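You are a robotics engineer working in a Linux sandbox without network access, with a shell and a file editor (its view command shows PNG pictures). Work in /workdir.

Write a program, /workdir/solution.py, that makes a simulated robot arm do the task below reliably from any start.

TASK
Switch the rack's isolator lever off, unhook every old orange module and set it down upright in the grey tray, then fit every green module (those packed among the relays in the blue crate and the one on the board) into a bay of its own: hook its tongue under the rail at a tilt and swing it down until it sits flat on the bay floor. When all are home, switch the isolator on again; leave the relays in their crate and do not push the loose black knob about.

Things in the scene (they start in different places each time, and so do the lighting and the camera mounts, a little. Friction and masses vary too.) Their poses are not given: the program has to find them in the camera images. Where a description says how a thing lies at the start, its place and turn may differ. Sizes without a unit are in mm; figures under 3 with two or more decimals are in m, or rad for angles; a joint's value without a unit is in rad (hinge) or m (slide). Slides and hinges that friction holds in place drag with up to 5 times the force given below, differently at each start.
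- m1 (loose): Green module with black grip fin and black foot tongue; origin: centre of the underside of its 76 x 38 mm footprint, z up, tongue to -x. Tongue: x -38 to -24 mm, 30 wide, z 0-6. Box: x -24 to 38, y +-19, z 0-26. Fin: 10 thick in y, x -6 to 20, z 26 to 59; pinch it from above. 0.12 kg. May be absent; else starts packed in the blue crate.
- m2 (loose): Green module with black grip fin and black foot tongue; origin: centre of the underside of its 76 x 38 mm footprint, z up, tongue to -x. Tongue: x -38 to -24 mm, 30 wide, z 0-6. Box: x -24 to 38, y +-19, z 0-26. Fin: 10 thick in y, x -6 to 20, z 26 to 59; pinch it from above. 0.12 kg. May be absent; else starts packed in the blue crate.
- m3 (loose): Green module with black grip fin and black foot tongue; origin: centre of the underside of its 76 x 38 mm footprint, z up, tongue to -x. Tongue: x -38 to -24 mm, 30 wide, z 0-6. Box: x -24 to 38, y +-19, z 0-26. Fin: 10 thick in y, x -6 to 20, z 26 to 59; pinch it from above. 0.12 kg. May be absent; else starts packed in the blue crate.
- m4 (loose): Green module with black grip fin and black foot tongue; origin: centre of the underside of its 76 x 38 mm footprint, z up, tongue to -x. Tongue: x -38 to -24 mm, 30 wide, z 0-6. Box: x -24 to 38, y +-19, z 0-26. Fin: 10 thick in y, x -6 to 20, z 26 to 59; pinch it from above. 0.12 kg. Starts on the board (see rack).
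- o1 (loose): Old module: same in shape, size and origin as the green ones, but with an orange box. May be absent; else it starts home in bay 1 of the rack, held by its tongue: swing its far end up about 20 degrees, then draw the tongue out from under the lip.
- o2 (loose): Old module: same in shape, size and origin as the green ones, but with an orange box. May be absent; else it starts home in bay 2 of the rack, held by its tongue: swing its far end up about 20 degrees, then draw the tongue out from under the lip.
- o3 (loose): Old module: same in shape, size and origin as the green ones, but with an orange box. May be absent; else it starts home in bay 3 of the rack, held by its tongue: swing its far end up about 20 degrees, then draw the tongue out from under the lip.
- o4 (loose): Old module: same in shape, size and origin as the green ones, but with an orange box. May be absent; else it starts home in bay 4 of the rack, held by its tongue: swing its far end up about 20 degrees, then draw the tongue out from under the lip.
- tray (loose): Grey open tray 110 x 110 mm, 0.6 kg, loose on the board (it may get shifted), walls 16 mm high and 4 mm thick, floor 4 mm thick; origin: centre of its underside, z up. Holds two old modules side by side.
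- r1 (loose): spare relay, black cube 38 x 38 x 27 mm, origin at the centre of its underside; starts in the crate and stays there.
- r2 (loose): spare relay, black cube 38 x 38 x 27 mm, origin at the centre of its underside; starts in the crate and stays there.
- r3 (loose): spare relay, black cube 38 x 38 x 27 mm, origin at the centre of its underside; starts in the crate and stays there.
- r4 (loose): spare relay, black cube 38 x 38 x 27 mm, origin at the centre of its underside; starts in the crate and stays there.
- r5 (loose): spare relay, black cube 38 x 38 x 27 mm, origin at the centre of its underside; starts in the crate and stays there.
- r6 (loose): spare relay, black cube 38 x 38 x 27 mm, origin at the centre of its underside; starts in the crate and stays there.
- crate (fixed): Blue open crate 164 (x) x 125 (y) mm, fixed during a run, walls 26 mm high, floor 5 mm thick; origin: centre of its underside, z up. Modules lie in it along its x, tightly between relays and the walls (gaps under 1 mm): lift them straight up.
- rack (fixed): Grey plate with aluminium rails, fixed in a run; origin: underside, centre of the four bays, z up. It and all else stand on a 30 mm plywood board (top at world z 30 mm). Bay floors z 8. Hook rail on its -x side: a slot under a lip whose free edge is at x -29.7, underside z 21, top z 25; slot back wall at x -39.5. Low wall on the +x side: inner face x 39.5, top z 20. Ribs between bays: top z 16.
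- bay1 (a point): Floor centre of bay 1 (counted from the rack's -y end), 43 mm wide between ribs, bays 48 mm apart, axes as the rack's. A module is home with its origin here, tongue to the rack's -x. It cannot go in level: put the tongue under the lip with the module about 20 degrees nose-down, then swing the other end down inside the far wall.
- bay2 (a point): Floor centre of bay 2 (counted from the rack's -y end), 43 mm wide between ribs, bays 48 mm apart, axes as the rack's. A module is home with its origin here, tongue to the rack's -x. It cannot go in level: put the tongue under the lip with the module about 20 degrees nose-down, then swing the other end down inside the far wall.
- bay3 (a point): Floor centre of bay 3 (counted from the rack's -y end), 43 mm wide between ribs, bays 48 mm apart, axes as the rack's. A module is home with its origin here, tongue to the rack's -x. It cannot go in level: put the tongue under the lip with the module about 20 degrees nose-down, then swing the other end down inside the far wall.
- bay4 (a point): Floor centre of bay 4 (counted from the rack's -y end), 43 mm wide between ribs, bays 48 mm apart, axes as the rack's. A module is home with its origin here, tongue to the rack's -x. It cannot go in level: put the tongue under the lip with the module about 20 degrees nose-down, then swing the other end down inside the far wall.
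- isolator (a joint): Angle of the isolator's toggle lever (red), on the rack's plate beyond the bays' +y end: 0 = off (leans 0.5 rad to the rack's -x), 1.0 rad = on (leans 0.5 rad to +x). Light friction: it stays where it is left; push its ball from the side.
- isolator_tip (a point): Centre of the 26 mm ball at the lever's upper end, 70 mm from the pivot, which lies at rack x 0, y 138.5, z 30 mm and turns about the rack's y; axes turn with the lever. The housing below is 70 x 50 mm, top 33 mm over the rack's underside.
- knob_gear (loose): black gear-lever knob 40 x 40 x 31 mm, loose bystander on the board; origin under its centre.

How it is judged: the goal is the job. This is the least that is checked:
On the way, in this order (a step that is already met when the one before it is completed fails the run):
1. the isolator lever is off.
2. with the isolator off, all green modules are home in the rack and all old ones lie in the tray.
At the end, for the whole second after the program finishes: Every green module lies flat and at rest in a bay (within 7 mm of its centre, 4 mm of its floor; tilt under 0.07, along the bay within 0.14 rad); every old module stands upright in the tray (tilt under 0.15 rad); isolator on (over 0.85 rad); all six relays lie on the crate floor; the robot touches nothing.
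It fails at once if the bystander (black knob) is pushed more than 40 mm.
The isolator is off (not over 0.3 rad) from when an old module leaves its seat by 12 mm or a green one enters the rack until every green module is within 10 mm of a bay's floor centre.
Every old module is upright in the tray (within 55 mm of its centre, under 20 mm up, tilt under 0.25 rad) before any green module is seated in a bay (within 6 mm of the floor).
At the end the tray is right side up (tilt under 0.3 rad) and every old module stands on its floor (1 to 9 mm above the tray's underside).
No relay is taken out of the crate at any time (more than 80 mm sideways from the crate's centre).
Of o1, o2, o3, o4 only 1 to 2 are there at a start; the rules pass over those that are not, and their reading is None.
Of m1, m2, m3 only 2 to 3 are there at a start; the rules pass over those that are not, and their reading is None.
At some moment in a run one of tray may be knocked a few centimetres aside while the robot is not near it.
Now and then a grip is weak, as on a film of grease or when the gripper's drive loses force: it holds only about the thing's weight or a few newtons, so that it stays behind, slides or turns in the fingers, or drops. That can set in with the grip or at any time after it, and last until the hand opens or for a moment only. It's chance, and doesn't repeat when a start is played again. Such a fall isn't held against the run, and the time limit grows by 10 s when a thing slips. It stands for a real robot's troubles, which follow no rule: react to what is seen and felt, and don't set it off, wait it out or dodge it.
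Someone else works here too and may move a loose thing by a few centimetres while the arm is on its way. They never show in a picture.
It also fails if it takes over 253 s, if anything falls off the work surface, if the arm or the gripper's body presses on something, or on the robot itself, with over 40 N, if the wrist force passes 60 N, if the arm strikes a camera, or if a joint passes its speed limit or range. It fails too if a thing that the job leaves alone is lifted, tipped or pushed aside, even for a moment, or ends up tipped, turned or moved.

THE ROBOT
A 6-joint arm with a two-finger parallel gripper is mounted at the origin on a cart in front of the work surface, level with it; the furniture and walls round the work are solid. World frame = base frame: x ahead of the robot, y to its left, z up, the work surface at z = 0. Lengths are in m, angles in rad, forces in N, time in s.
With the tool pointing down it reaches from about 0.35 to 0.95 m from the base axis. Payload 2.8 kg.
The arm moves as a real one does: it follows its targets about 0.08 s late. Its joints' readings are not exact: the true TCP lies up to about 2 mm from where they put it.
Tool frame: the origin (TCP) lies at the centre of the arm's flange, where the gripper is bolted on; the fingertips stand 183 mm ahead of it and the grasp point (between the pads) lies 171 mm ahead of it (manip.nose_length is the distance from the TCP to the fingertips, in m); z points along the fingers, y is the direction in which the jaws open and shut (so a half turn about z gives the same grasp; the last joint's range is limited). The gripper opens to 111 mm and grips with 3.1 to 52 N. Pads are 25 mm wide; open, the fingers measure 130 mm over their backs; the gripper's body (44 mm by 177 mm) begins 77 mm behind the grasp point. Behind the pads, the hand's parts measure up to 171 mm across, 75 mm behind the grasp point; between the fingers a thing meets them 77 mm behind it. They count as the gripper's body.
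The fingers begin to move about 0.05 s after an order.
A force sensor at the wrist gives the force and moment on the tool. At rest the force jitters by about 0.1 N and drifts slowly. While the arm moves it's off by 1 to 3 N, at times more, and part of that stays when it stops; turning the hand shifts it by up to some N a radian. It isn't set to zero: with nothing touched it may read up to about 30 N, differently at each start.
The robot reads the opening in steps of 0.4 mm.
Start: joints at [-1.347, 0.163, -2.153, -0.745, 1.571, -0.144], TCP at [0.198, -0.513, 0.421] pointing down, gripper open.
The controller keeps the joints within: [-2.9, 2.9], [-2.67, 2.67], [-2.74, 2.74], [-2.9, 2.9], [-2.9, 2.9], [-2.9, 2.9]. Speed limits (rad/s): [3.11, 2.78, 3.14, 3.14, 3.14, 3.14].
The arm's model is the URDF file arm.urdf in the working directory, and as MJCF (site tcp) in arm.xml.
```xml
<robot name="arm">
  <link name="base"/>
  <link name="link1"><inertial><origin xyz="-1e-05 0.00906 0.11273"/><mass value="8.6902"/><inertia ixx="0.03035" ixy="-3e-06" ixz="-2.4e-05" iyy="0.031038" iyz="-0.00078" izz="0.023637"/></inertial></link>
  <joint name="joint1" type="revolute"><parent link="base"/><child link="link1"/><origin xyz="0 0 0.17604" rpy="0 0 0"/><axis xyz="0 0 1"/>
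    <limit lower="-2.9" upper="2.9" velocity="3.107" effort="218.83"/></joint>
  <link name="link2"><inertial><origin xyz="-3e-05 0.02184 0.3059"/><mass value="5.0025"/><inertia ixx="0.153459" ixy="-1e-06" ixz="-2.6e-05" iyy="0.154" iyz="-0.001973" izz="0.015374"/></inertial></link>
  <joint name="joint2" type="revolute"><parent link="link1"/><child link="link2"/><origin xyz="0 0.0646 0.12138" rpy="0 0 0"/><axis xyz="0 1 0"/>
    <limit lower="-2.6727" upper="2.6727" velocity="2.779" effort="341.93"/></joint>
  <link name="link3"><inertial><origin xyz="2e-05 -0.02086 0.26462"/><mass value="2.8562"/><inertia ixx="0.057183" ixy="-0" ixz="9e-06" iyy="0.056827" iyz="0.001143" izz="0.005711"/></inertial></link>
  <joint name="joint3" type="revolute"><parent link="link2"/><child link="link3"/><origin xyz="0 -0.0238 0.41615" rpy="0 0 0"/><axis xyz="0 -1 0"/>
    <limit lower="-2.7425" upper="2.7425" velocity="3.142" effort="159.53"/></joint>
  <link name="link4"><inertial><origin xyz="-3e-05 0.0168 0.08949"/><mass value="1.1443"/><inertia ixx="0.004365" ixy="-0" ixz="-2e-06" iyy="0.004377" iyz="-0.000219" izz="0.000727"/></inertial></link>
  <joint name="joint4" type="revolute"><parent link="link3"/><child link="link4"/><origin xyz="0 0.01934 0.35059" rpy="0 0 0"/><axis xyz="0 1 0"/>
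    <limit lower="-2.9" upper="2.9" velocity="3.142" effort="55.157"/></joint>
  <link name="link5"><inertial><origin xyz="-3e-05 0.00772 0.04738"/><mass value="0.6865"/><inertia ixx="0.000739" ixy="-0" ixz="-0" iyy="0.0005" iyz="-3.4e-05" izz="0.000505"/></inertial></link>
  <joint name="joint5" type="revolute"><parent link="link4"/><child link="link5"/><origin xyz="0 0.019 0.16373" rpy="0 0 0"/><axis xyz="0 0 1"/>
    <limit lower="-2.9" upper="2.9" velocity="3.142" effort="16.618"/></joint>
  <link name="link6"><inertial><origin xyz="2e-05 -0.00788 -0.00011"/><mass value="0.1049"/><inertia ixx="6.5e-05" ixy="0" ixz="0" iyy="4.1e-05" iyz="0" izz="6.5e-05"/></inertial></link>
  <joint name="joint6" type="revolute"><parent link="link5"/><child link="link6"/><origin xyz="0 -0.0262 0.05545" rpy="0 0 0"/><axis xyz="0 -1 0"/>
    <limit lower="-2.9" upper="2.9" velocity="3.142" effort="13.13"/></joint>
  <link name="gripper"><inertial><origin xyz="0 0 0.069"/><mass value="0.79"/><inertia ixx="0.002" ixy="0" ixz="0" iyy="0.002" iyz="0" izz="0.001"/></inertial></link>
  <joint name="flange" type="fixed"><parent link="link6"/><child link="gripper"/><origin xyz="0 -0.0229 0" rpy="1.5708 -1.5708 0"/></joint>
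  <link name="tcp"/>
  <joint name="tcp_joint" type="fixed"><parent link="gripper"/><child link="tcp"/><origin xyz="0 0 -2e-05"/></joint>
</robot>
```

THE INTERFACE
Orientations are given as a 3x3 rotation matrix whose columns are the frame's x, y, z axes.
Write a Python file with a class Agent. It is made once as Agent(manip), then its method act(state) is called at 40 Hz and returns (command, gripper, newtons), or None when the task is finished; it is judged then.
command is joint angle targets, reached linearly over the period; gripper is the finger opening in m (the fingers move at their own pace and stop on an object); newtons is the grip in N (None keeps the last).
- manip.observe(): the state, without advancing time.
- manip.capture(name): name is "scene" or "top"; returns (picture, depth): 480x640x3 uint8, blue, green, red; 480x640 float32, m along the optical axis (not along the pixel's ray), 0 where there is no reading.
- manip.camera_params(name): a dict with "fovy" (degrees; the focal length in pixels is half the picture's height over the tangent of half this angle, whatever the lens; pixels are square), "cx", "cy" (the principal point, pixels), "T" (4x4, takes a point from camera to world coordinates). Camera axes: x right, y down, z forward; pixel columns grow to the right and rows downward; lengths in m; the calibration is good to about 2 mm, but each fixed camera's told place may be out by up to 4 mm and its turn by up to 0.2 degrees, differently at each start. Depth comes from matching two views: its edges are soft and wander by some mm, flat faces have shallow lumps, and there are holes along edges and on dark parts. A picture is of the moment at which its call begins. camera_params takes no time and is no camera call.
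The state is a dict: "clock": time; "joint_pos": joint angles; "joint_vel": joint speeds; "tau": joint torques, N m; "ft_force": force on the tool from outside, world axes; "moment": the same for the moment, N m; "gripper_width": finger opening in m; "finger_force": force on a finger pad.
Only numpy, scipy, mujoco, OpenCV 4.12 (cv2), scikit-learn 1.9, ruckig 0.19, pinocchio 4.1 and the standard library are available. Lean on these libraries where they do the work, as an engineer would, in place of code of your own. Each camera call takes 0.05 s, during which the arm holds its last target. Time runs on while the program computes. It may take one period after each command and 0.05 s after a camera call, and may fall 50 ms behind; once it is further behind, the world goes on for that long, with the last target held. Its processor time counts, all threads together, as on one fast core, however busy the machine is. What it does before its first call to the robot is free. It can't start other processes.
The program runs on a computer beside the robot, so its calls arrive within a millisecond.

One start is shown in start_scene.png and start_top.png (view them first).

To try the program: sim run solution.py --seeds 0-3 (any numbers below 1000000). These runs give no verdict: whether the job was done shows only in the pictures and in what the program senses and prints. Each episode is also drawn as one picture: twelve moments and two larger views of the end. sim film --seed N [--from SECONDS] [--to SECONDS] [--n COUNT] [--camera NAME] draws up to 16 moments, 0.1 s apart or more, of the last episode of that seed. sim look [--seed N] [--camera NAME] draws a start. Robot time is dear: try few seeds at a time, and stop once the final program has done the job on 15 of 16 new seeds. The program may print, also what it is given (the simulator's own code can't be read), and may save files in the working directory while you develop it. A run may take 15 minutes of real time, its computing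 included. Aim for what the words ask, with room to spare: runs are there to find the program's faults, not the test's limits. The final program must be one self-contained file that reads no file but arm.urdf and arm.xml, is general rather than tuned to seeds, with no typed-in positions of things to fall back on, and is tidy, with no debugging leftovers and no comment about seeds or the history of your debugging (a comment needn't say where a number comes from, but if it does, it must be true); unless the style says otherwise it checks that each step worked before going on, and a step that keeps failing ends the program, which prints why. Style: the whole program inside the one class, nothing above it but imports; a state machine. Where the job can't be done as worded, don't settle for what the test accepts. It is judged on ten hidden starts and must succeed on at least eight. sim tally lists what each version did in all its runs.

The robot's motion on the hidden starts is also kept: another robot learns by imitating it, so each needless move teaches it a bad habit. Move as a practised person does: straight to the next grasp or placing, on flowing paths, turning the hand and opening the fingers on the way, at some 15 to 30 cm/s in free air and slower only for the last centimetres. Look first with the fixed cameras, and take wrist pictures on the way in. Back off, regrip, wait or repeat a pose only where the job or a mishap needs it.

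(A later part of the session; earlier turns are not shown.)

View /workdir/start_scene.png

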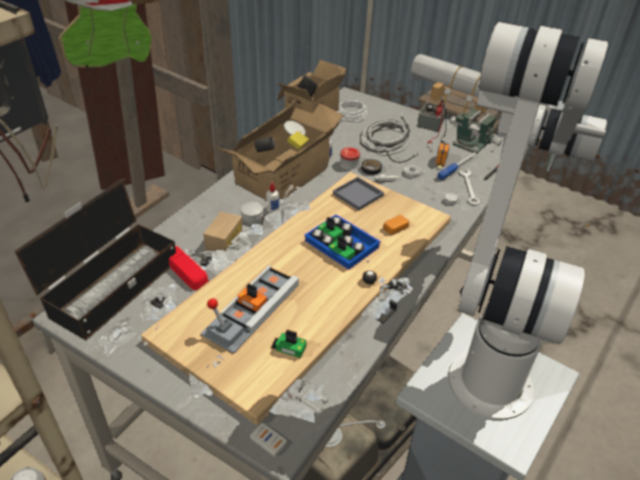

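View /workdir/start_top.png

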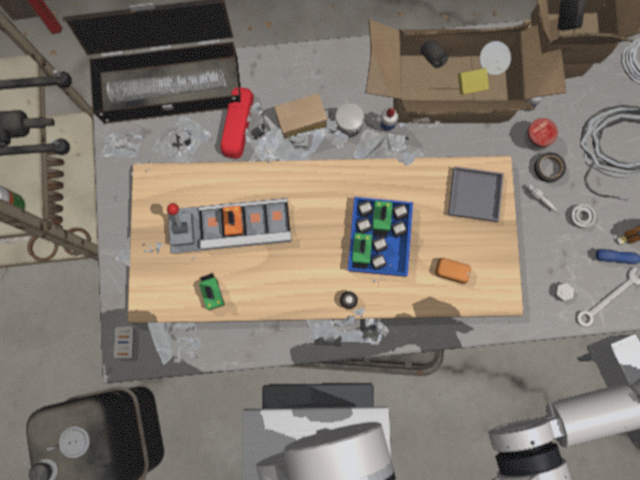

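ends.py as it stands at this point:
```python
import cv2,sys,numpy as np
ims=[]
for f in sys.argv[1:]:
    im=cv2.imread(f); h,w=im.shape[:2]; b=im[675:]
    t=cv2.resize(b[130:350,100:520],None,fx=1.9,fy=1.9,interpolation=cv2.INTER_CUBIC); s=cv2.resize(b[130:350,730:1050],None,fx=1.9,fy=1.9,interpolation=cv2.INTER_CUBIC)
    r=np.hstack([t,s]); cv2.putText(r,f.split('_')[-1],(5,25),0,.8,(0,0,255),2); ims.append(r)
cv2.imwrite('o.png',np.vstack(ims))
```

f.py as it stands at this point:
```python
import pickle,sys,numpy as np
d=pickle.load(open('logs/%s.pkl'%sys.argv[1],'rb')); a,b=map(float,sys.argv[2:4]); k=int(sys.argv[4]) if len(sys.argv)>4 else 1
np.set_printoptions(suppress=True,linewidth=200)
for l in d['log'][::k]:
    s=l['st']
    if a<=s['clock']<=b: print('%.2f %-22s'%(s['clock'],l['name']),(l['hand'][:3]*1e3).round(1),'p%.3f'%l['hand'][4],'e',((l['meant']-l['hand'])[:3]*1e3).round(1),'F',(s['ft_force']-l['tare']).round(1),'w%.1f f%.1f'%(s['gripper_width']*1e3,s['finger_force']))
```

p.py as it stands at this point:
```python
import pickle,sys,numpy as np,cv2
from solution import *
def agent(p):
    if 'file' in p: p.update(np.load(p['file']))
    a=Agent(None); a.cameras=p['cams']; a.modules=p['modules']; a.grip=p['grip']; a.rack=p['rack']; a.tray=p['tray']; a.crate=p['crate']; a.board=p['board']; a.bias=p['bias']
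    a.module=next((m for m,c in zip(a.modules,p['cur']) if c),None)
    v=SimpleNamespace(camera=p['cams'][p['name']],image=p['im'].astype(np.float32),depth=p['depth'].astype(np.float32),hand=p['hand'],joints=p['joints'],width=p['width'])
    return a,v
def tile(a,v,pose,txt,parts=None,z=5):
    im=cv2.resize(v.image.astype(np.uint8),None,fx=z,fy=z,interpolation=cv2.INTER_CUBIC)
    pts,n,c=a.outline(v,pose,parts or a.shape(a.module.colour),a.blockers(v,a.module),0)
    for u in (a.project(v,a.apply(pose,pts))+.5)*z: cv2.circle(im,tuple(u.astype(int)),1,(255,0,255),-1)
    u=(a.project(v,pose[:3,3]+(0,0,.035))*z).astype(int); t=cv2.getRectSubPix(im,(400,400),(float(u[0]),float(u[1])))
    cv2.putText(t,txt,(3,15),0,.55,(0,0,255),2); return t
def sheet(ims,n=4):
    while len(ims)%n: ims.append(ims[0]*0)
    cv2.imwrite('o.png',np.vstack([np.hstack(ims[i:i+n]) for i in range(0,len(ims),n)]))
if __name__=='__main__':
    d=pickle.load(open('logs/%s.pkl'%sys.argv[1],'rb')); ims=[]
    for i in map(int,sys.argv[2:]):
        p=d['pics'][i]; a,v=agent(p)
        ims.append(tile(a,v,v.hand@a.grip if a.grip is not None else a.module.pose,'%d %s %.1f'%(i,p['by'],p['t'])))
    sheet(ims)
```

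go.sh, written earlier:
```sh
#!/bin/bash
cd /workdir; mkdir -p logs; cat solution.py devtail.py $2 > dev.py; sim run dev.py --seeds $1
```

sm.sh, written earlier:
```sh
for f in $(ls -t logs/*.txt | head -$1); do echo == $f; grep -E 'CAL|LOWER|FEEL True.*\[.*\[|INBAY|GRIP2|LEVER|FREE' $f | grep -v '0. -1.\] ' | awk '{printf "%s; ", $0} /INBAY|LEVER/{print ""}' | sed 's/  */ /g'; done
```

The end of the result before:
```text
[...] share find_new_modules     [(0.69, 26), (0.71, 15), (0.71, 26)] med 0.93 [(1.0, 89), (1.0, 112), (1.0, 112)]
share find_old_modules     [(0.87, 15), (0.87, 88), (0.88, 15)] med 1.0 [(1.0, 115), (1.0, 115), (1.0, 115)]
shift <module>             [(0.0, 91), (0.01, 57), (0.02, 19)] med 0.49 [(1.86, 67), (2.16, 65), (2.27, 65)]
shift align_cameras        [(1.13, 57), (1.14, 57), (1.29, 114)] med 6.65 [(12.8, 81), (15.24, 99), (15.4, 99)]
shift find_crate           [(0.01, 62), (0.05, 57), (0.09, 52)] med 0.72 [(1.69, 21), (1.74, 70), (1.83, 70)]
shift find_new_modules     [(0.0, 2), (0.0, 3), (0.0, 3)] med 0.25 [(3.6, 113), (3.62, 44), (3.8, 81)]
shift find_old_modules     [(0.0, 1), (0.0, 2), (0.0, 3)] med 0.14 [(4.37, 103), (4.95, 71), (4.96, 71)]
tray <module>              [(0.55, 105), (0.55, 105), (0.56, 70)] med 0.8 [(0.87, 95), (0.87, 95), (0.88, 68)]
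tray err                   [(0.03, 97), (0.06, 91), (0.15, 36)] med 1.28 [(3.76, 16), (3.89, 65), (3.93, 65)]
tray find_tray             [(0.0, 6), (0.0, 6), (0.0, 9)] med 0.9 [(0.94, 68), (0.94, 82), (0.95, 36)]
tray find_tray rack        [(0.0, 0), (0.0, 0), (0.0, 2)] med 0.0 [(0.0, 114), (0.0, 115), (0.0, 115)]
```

```bash
cd /workdir && md5sum solution.py; sim run solution.py --seeds 600-603 && python ends.py $(ls -t pics/film_*_60[0-3].png | head -4 | sort -t_ -k3)
```

View /workdir/o.png

```text
e2a42bd72134fd77ce9e28fdd8af19ac  solution.py
seed 600: ran (63.47 s, 0.22 s of it while the program computed)
  peaks (forces smoothed over 0.04 s; joint_speed as a share of its limit): {'wrist_N': 11.32, 'joint_speed': 0.57}; upsets: ['tray knocked at 53.5 s']
  printed:
    22.0 s, seat: the far end came down on something.
seed 601: ran (62.92 s, 0.24 s of it while the program computed)
  peaks (forces smoothed over 0.04 s; joint_speed as a share of its limit): {'wrist_N': 50.59, 'joint_speed': 0.6}; upsets: ['tray knocked at 7.5 s']
  printed:
    28.9 s, hook: the grip went weak on lifting.
seed 602: ran (52.93 s, 0.18 s of it while the program computed)
  peaks (forces smoothed over 0.04 s; joint_speed as a share of its limit): {'wrist_N': 24.92, 'joint_speed': 0.61}
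seed 603: ran (57.9 s, 1.68 s of it while the program computed)
  peaks (forces smoothed over 0.04 s; joint_speed as a share of its limit): {'wrist_N': 18.75, 'joint_speed': 0.65}
  printed:
    39.7 s, seat: the tongue did not meet the back of the slot where it should.
seed 600 drawn, picture: /workdir/pics/film_183_600.png
seed 601 drawn, picture: /workdir/pics/film_183_601.png
seed 602 drawn, picture: /workdir/pics/film_183_602.png
seed 603 drawn, picture: /workdir/pics/film_183_603.png
4 run
```

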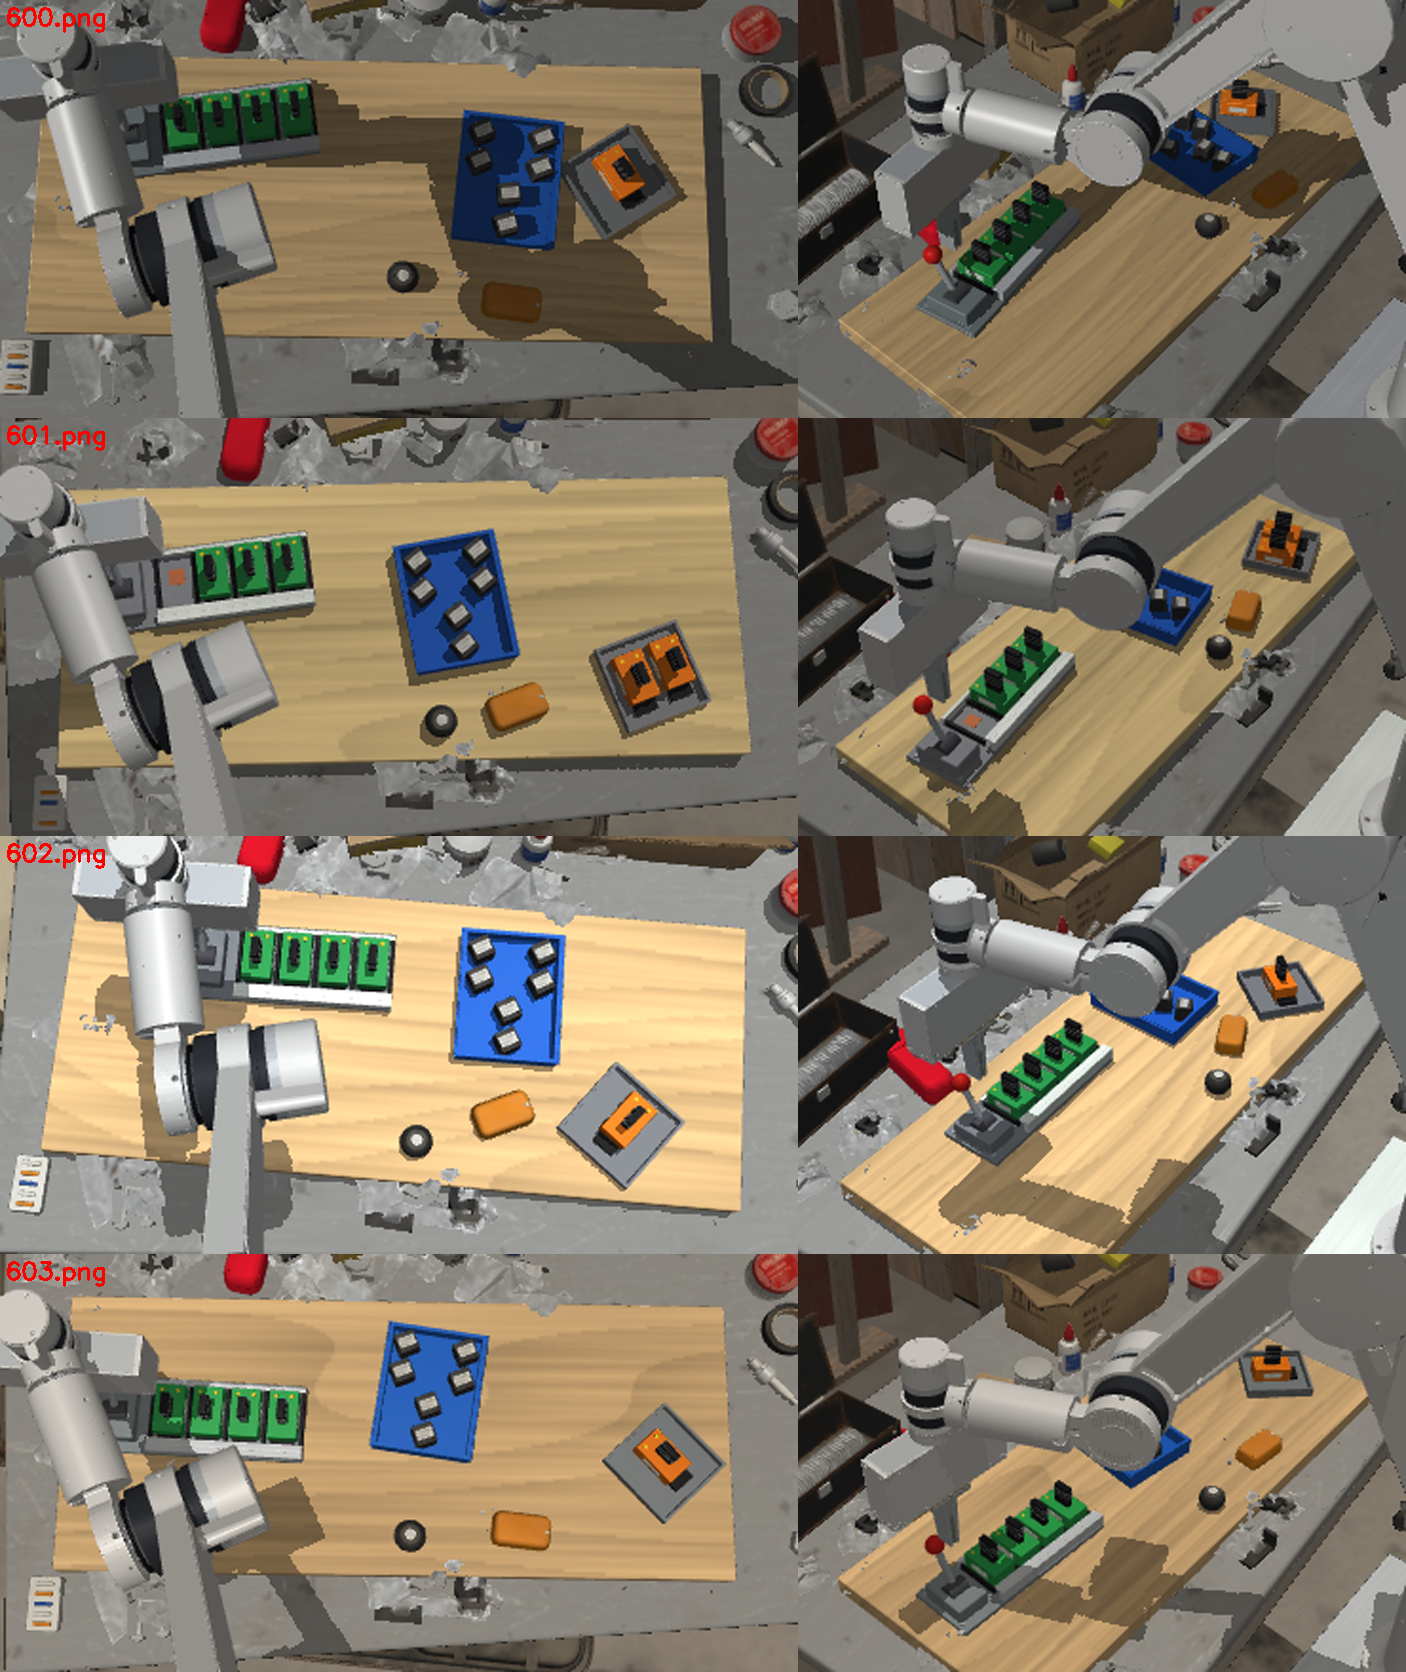

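```bash
cd /workdir && sim film --seed 601 --from 27.5 --to 33 --n 12; ./go.sh 600-601; cat > pk.py <<'E'
import pickle,numpy as np,itertools,sys,glob,os
for f in sorted(glob.glob('logs/*.pkl'),key=os.path.getmtime)[-int(sys.argv[1]):]:
  d=pickle.load(open(f,'rb')); print(f)
  for n,g in itertools.groupby(d['log'],lambda l:l['name']):
    g=list(g); F=np.array([l['st']['ft_force']-l['tare'] for l in g]); i=np.linalg.norm(F,axis=1).argmax()
    if np.linalg.norm(F[i])>float(sys.argv[2]): print('  %5.2f %-28s'%(g[i]['st']['clock'],n),F[i].round(0))
E
python pk.py 8 16; bash sm.sh 2
```

```text
picture: /workdir/pics/part_9_601.png
seed 600: ran (85.17 s, 7.62 s of it while the program computed)
  peaks (forces smoothed over 0.04 s; joint_speed as a share of its limit): {'wrist_N': 29.24, 'joint_speed': 0.5}; upsets: ['tray knocked at 53.5 s']
  printed:
    21.9 s, seat: the far end came down on something.
    31.3 s, seat: the far end came down on something.
    42.1 s, seat: the far end came down on something.
    52.9 s, seat: the far end came down on something.
    63.6 s, seat: the far end came down on something.
    73.4 s, seat: the hand met something.
    83.7 s, seat: the hand met something.
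    Stopped: a step keeps failing: the hand met something.
    key 264130 done [np.True_, False, False, False, False] tries [0, 0, 0, 6, 0] lever 0 bias [ 8.5 -6.9  0. ]
seed 601: ran (60.31 s, 1.63 s of it while the program computed)
  peaks (forces smoothed over 0.04 s; joint_speed as a share of its limit): {'wrist_N': 21.2, 'joint_speed': 0.6}; upsets: ['tray knocked at 7.5 s']
  printed:
    50.2 s, seat: the tongue did not meet the back of the slot where it should.
    key 249165 done [np.True_, np.True_, True, True, True] tries [0, 0, 0, 0, 1] lever 1 bias [8.  1.3 0. ]
seed 600 drawn, picture: /workdir/pics/film_185_600.png
seed 601 drawn, picture: /workdir/pics/film_185_601.png
2 run
logs/258094.pkl
  71.28 switch                       [-20.  -4.  21.]
  72.58 switch                       [-19.  -3.  19.]
logs/262760.pkl
  42.78 switch                       [-13.  -2.  12.]
  44.06 switch                       [-20.  -5.  20.]
logs/261136.pkl
  50.08 switch                       [-18.  -4.  19.]
logs/274605.pkl
   9.05 grasp/close                  [-4. 11. 14.]
  26.90 grasp/close                  [-18.   6.  18.]
  61.30 switch                       [-17.  -3.  17.]
logs/276111.pkl
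  26.01 grasp/close                  [-7. 12. 12.]
  46.36 switch                       [-19.  -5.  18.]
logs/255037.pkl
  62.07 switch                       [-16.  -1.  17.]
  63.37 switch                       [-24.  -2.  23.]
logs/249165.pkl
  58.08 switch                       [-19.  -4.  20.]
logs/264130.pkl
  83.67                              [  3.  -5. -20.]
== logs/264130.txt
6.37 LEVER 0.0; 
6.37 CAL [ 3.836 -1.001 0. ] [ 7.44 -0.439 0. ]; 9.04 CAL [ 7.44 -0.439 0. ] [ 7.769 -2.548 0. ]; 12.92 GRIP2 [ -8.54 0. -43.127] 0.0; 14.44 LOWER 0.019; 19.09 GRIP2 [ -6.98 -0. -43.072] 0.0; 20.37 LOWER 2.731; 21.24 FEEL True [-0.988 -0.154 -0. ] [-37.033 -0.04 1.368]; 30.82 FEEL True [-0.988 -0.154 -0. ] [-37.393 0.045 1.609]; 33.82 FREE [ 0.597 0.165 0.042 0.159 -0.004 -0.215]; 39.81 CAL [ 7.769 -2.548 0. ] [ 7.987 -3.945 0. ]; 41.63 FEEL True [-0.988 -0.154 -0. ] [-38.465 0.073 1.641]; 44.58 FREE [ 0.597 0.166 0.042 0.164 0.004 -0.207]; 50.64 CAL [ 7.987 -3.945 0. ] [ 8.179 -5.181 0. ]; 52.47 FEEL True [-0.988 -0.154 -0. ] [-38.532 0.451 1.599]; 55.42 FREE [ 0.597 0.166 0.041 0.151 0.012 -0.2 ]; 61.43 CAL [ 8.179 -5.181 0. ] [ 8.325 -6.115 0. ]; 63.23 FEEL True [-0.988 -0.154 -0. ] [-37.736 0.148 1.892]; 66.08 FREE [ 0.599 0.163 0.044 0.186 -0.109 -0.229]; 72.16 CAL [ 8.325 -6.115 0. ] [ 8.41 -6.66 0. ]; 75.86 FREE [ 0.602 0.163 0.045 0.227 -0.182 -0.148]; 82.72 CAL [ 8.41 -6.66 0. ] [ 8.451 -6.924 0. ]; == logs/249165.txt
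6.35 LEVER -0.01; 
6.35 CAL [ 3.292 -0.188 0. ] [7.754 0.339 0. ]; 8.68 CAL [7.754 0.339 0. ] [7.723 0.604 0. ]; 12.78 GRIP2 [ -6.471 0. -43.078] 0.0; 13.43 GRIP2 [ -6.379 0. -43.078] 0.0; 14.75 LOWER 0.002; 19.02 CAL [7.723 0.604 0. ] [7.684 0.928 0. ]; 23.38 GRIP2 [ -6.247 0. -43.121] -0.0; 24.93 LOWER 0.028; 29.43 GRIP2 [ -6.446 0. -43.031] 0.0; 30.95 LOWER -0.109; 31.82 FEEL True [-0.993 -0.117 -0. ] [-37.067 -0.045 1.293]; 33.60 INBAY True [-0.079 -0.438] 0.972; 
33.60 CAL [7.684 0.928 0. ] [7.624 1.442 0. ]; 37.88 GRIP2 [ -6.621 0. -43.016] 0.0; 39.40 LOWER -0.033; 40.27 FEEL True [-0.993 -0.117 -0. ] [-36.98 0.313 1.563]; 42.05 INBAY True [0.116 0.021] 0.967; 
42.05 CAL [7.624 1.442 0. ] [7.65 1.216 0. ]; 46.67 GRIP2 [ -7.143 0. -42.967] -0.0; 48.73 LOWER -6.295; 52.67 FREE [ 0.564 0.207 0.038 0.127 0.013 -0.027]; 58.83 LEVER 0.97; 
58.83 CAL [7.65 1.216 0. ] [8.003 1.258 0. ];
```

```bash
cd /workdir && awk '$1<45' logs/264130.txt | grep -v -E 'agree|crowd' | cut -c1-125; python f.py 264130 8.2 9.1 2; python f.py 264130 20 22 3; python - <<'E'
from p import *
d=pickle.load(open('logs/264130.pkl','rb')); P=d['pics']
a,v=agent(P[4]); print('rack',a.vector(a.rack).round(4),[a.bay(i)[:3,3].round(4) for i in range(4)])
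ims=[]
for i,p in enumerate(P[:24]):
    if i in (3,4) or p['by']=='recover' or (p['by']=='grasp' and p['t']>25):
        a,v=agent(p); pose=a.module.pose if i<5 else a.bay(2)
        ims.append(tile(a,v,pose,'%d %s %s %.1f'%(i,p['name'],p['by'],p['t'])))
sheet(ims[:12])
E
```

View /workdir/o.png

```text
0.00 LOOK 0 top survey
0.00 LOOK 1 scene survey
0.00   refine find_crate d [-0.3 -1.   0. ] [0.    0.    0.004] share 0.942
0.00   refine find_old_modules d [2.1 2.  0. ] [ 0.     0.    -0.002] share 0.984
0.00   refine find_old_modules d [0. 0. 0.] [ 0.  0. -0.] share 0.984
0.00   search green [ 9.1 -4.6  0. ] 0.64
0.00   refine find_new_modules d [ 0.4 -2.4  0. ] [0. 0. 0.] share 0.821
0.00   refine find_new_modules d [0.1 0.  0. ] [0. 0. 0.] share 0.821
0.00   search green [-4.3 -4.5 -0. ] 0.711
0.00   refine find_new_modules d [ 2.2 -0.7  0. ] [0.    0.    0.002] share 0.803
0.00   refine find_new_modules d [ 0. -0.  0.] [0.    0.    0.001] share 0.803
0.00   search green [ 9.1 -2.3  0. ] 0.632
0.00   refine find_new_modules d [ 0.5 -1.6  0. ] [0. 0. 0.] share 0.915
0.00   refine find_new_modules d [ 0. -0.  0.] [0. 0. 0.] share 0.902
0.00   search green [11.6 -2.4  0. ] 0.585
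0.00   refine find_new_modules d [ 1.  -0.6  0. ] [0. 0. 0.] share 0.949
0.00   refine find_new_modules d [-0. -0.  0.] [0. 0. 0.] share 0.936
0.00   search grey [-5.2 28.9  0. ] 0.511
0.00   refine fit_tray d [-4.  -2.3  0. ] [0.    0.    0.004] share 0.259
0.00   search grey [-2.3  2.3  0. ] 0.895
0.00   refine fit_tray d [ 1.6 -0.1  0. ] [ 0.     0.    -0.063] share 0.974
0.00   search orange [14.2 -7.7 -0. ] 0.484
0.00   search green [ 12.3 -12.5   0. ] 0.477
0.00   search green [11.9 -6.9  0. ] 0.611
0.00   search green [ 10.  -13.4   0. ] 0.421
0.00   search green [ 10.9 -14.3   0. ] 0.553
0.00   refine align_cameras d [-2.3  9.6  0.4] [0.001 0.    0.001] share 0.867
5.82 FEEL True [-0.988 -0.154 -0.   ] 
6.37 LOOK 2 scene switch
6.37 LEVER 0.0
6.37 CAL [ 3.836 -1.001  0.   ] [ 7.44  -0.439  0.   ]
7.44 LOOK 3 scene grasp
7.44   refine has_moved d [0.1 0.9 0. ] [ 0.     0.    -0.003] share 0.864
9.04 LOOK 4 scene grasp
9.04   refine calibrate_across d [0.  2.5 0. ] [ 0.  0. -0.] share 0.88
9.04 CAL [ 7.44  -0.439  0.   ] [ 7.769 -2.548  0.   ]
12.92 LOOK 5 scene stow
12.92   refine check_grip d [-1.6  0.   3.5] [-0.     0.015  0.   ] share 0.947
12.92   refine check_grip d [-1.5  0.  -0. ] [-0.  0. -0.] share 0.75
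12.92 GRIP2 [ -8.54    0.    -43.127] 0.0
12.99   search grey [-4.9  2.1  0. ] 0.717
12.99   refine fit_tray d [ 1.  -6.5  0. ] [0.    0.    0.014] share 0.661
14.44 FEEL True [ 0.  0. -1.] 
14.44 LOWER 0.019
14.92 LOOK 6 scene check
14.92   refine rests_at d [0.6 0.  2.6] [-0.    -0.016 -0.   ] share 1.0
14.92   refine rests_at d [-0.1 -3.7  0. ] [0. 0. 0.] share 1.0
14.99   search grey [-0.  0.  0.] 0.511
14.99   refine fit_tray d [0.2 0.  0. ] [ 0.     0.    -0.001] share 0.695
16.02 LOOK 7 scene grasp
16.02   refine has_moved d [-0.3  0.8  0. ] [0.   0.   0.03] share 0.731
19.09 LOOK 8 scene hook
19.09   refine check_grip d [-2.5  0.   5.3] [-0.    -0.008  0.   ] share 0.73
19.09   refine check_grip d [-0.3  0.   0. ] [-0. -0. -0.] share 0.365
19.09 GRIP2 [ -6.98   -0.    -43.072] 0.0
20.37 FEEL True [ 0.  0. -1.] [-19.526  -0.201   2.696]
20.37 LOWER 2.731
21.24 FEEL True [-0.988 -0.154 -0.   ] [-37.033  -0.04    1.368]
22.79 LOOK 9 scene recover
24.49 LOOK 10 top recover
24.49 LOOK 11 scene recover
24.49   search grey [-0.   2.3  0. ] 0.606
24.49   refine fit_tray d [0.7 0.2 0. ] [ 0.     0.    -0.014] share 0.977
24.49   refine find_again d [0.5 0.3 1.4] [-0.018  0.005  0.004] share 0.962
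24.49   refine find_again d [-0.5 -1.6  0. ] [ 0.006  0.002 -0.011] share 0.967
24.49   refine find_again d [ 0.2  0.3 -1.1] [ 0.008 -0.003 -0.018] share 0.863
24.49   refine find_again d [-2.6 -5.  -6. ] [-0.19   0.193  0.041] share 0.854
24.49   refine find_again d [0.4 0.4 0.9] [ 0.018 -0.009  0.015] share 0.906
26.24 LOOK 12 scene grasp
29.12 LOOK 13 scene grasp
29.12   refine calibrate_across d [0.1 3.2 0.6] [ 0. -0. -0.] share 0.308
30.82 FEEL True [-0.988 -0.154 -0.   ] [-37.393   0.045   1.609]
32.14 LOOK 14 scene recover
33.82 LOOK 15 top recover
33.82 LOOK 16 scene recover
33.82   search grey [ 0. -0.  0.] 0.623
33.82   refine fit_tray d [0.1 0.  0. ] [ 0.     0.    -0.002] share 1.0
33.82   refine find_again d [0.4 0.4 1.3] [-0.014  0.006  0.007] share 0.946
33.82   refine find_again d [-0.6 -1.7  0.2] [-0.     0.002 -0.019] share 0.967
33.82   refine find_again d [ 0.1  0.2 -1.1] [ 0.007  0.    -0.017] share 0.857
33.82   refine find_again d [-0.1 -5.8 -8.7] [-0.172  0.106  0.05 ] share 0.692
33.82   refine find_again d [0.4 0.3 0.8] [ 0.018 -0.011  0.012] share 0.857
33.82   FREE [ 0.597  0.165  0.042  0.159 -0.004 -0.215]
36.88 LOOK 17 scene grasp
39.81 LOOK 18 scene grasp
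39.81   refine calibrate_across d [0.  4.3 0.9] [0. 0. 0.] share 0.545
39.81 CAL [ 7.769 -2.548  0.   ] [ 7.987 -3.945  0.   ]
41.63 FEEL True [-0.988 -0.154 -0.   ] [-38.465   0.073   1.641]
42.91 LOOK 19 scene recover
44.58 LOOK 20 top recover
44.58 LOOK 21 scene recover
44.58   search grey [0. 0. 0.] 0.613
44.58   refine fit_tray d [-0.1 -0.   0. ] [0.    0.    0.002] share 0.989
44.58   refine find_again d [0.5 0.5 1.5] [-0.017  0.002  0.007] share 0.963
44.58   refine find_again d [-0.5 -1.6  0.1] [ 0.003  0.001 -0.015] share 0.967
44.58   refine find_again d [ 0.1  0.2 -1.1] [ 0.009  0.001 -0.014] share 0.863
44.58   refine find_again d [-0.1 -5.5 -9.8] [-0.168  0.141  0.054] share 0.669
44.58   refine find_again d [0.4 0.5 0.8] [ 0.023 -0.01   0.014] share 0.875
44.58   FREE [ 0.597  0.166  0.042  0.164  0.004 -0.207]
8.22 grasp/reach_in         [618.8  78.  124.6] p0.000 e [ 0.4 -0.4  0.7] F [0.2 0.4 0.7] w36.1 f0.0
8.27 grasp/reach_in         [618.8  78.  119.6] p0.000 e [ 0.4 -0.3  0.7] F [-0.3  0.3  0.4] w36.1 f0.0
8.32 grasp/reach_in         [618.8  78.  114.6] p0.000 e [ 0.3 -0.4  0.6] F [-0.7  0.6  0.6] w36.1 f0.0
8.37 grasp/reach_in         [618.8  78.  109.7] p0.000 e [ 0.3 -0.3  0.6] F [-0.8 -0.1  0.6] w36.1 f0.0
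8.42 grasp/reach_in         [618.8  78.  104.7] p0.000 e [ 0.3 -0.4  0.6] F [-0.1  0.4  0.7] w36.1 f0.0
8.47 grasp/reach_in         [618.8  78.   99.8] p0.000 e [ 0.3 -0.4  0.5] F [-0.5 -0.5  0.5] w36.1 f0.0
8.52 grasp/reach_in         [618.8  78.   95.2] p0.000 e [ 0.3 -0.3  0.5] F [-0.7  0.1 -0.3] w36.1 f0.0
8.57 grasp/reach_in         [618.9  78.   91. ] p-0.000 e [ 0.3 -0.3  0.3] F [ 0.   0.5 -0.3] w36.1 f0.0
8.62 grasp/reach_in         [619.1  78.   87.6] p-0.001 e [ 0.  -0.4  0.1] F [0.2 0.1 0. ] w36.1 f0.0
8.67 grasp/close            [619.2  78.   84.9] p-0.001 e [-0.1 -0.3 -0. ] F [-0.2 -0.1 -0. ] w36.1 f0.0
8.72 grasp/close            [619.2  78.   83. ] p-0.001 e [-0.1 -0.3  0. ] F [-0.8  0.1  0.1] w35.0 f0.0
8.77 grasp/close            [619.2  78.   81.7] p-0.001 e [-0.1 -0.3  0.2] F [-0.8 -0.1  0.2] w31.0 f0.0
8.82 grasp/close            [619.  78.  81.] p0.000 e [ 0.1 -0.3  0.4] F [-0.9 -0.5 -0.6] w25.6 f0.0
8.87 grasp/close            [619.  78.  81.] p0.000 e [ 0.1 -0.3  0.1] F [-0.9 -0.2 -0. ] w19.9 f0.0
8.92 grasp/close            [619.   78.1  81.1] p0.000 e [ 0.1 -0.4 -0. ] F [-1.4  1.5  1.4] w13.7 f1.0
8.97 grasp/close            [619.1  78.   81.1] p-0.000 e [ 0.  -0.4 -0.1] F [-0.8 -0.   2.7] w10.1 f10.0
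9.02 grasp/close            [619.1  78.   81.1] p-0.000 e [ 0.  -0.3 -0.1] F [-0.8 -0.6  2.9] w9.7 f45.0
20.04 hook/lower/lower       [604.6 172.4 104.4] p-0.348 e [0.2 0.2 0.8] F [-0.  -0.5 -0.3] w9.7 f45.0
20.12 hook/lower/lower/feel/feel [605.2 172.5 102.2] p-0.350 e [-0.3  0.1 -0.3] F [-0.1  0.1 -0.2] w9.7 f45.0
20.19 hook/lower/lower/feel/feel [605.5 172.5 100.2] p-0.351 e [-0.6  0.1 -0.7] F [ 0.4 -0.7 -0.2] w9.7 f45.0
20.27 hook/lower/lower/feel/feel [605.3 172.5  98.3] p-0.351 e [-0.5  0.1 -0.2] F [ 0.2 -0.1 -0.2] w9.7 f45.0
20.34 hook/lower/lower/feel/feel [605.2 172.5  96.8] p-0.350 e [-0.3  0.1  0.2] F [-0.2 -0.   2.4] w9.7 f45.0
20.42 seat                   [605.3 172.5  96.6] p-0.351 e [-0.5  0.1  0.1] F [-0.5 -0.7 -0.4] w9.7 f45.0
20.49 seat                   [605.1 172.5  96.7] p-0.351 e [-0.4  0.1  0.6] F [1.3 0.1 3.2] w9.7 f45.0
20.57 seat                   [603.7 172.3  97.2] p-0.349 e [0.1 0.2 0.2] F [ 0.1 -0.6 -0.1] w9.7 f45.0
20.64 seat                   [601.4 171.9  97.5] p-0.348 e [ 0.4  0.2 -0.1] F [ 0.2 -0.7 -0.4] w9.7 f45.0
20.72 seat                   [598.7 171.5  98.1] p-0.350 e [ 0.2  0.1 -0.6] F [ 0.8 -0.6  0.4] w9.7 f45.0
20.79 seat                   [595.6 171.1  98. ] p-0.350 e [ 0.3  0.1 -0.4] F [-0.1  0.1 -0.6] w9.7 f45.0
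20.87 seat/feel/feel         [593.1 170.7  98. ] p-0.349 e [ 0.3  0.1 -0.2] F [-0.7 -0.1 -1. ] w9.7 f45.0
20.94 seat/feel/feel         [591.5 170.5  97.8] p-0.349 e [ 0.4  0.1 -0. ] F [-0.2 -0.2 -0.7] w9.7 f45.0
21.02 seat/feel/feel         [590.4 170.3  97.6] p-0.349 e [0.5 0.1 0.2] F [ 0.5 -0.5 -0.1] w9.7 f45.0
21.09 seat/feel/feel         [589.5 170.2  97.5] p-0.348 e [0.5 0.1 0.3] F [ 0.2  0.  -0.6] w9.7 f45.0
21.17 seat/feel/feel         [588.7 170.1  97.8] p-0.349 e [0.4 0.1 0. ] F [ 0.1 -0.5  0.3] w9.7 f45.0
21.24 seat                   [588. 170.  98.] p-0.350 e [ 0.2  0.  -0.2] F [ 4.5  0.1 -0.9] w9.7 f45.0
21.32 seat                   [588.  170.   98.1] p-0.350 e [ 0.4  0.1 -0.3] F [ 2.8 -0.1 -4.3] w9.7 f45.0
21.39 seat                   [588.5 170.1  97.8] p-0.347 e [ 0.3  0.  -0.1] F [-0.5 -0.6  0. ] w9.7 f45.0
21.47 seat                   [589.4 170.2  98. ] p-0.342 e [-0.3 -0.  -0.4] F [-0.5 -0.5 -0.4] w9.7 f45.0
21.54 seat                   [590.3 170.3  97.8] p-0.331 e [-0.4 -0.  -0.6] F [-0.2 -0.7 -0.6] w9.7 f45.0
21.62 seat                   [591.  170.4  96.7] p-0.311 e [-0.   0.  -0.1] F [-0.1 -0.2 -0.7] w9.7 f45.0
21.69 seat                   [592.2 170.6  95.6] p-0.287 e [0.  0.  0.1] F [-0.5 -0.1  3.4] w9.7 f45.0
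21.77 seat                   [593.8 170.8  95. ] p-0.261 e [-0.1  0.  -0.2] F [-2.3 -1.2  4.8] w9.7 f45.0
21.84 seat                   [595.3 171.   94.5] p-0.236 e [-0.3  0.  -0.6] F [-1.8 -1.   4.4] w9.7 f45.0
21.92 seat                   [596.9 171.2  94. ] p-0.210 e [-0.5  0.1 -1. ] F [-2.6 -1.   5.8] w9.7 f45.0
21.99 recover/release        [597.6 171.2  93.6] p-0.186 e [-0.1  0.2 -1. ] F [ 1.6 -1.  -0.5] w9.7 f45.0
rack [0.6011 0.1477 0.03   0.1548 0.     0.    ] [array([0.6122, 0.0766, 0.038 ]), array([0.6048, 0.124 , 0.038 ]), array([0.5974, 0.1714, 0.038 ]), array([0.59  , 0.2189, 0.038 ])]
```

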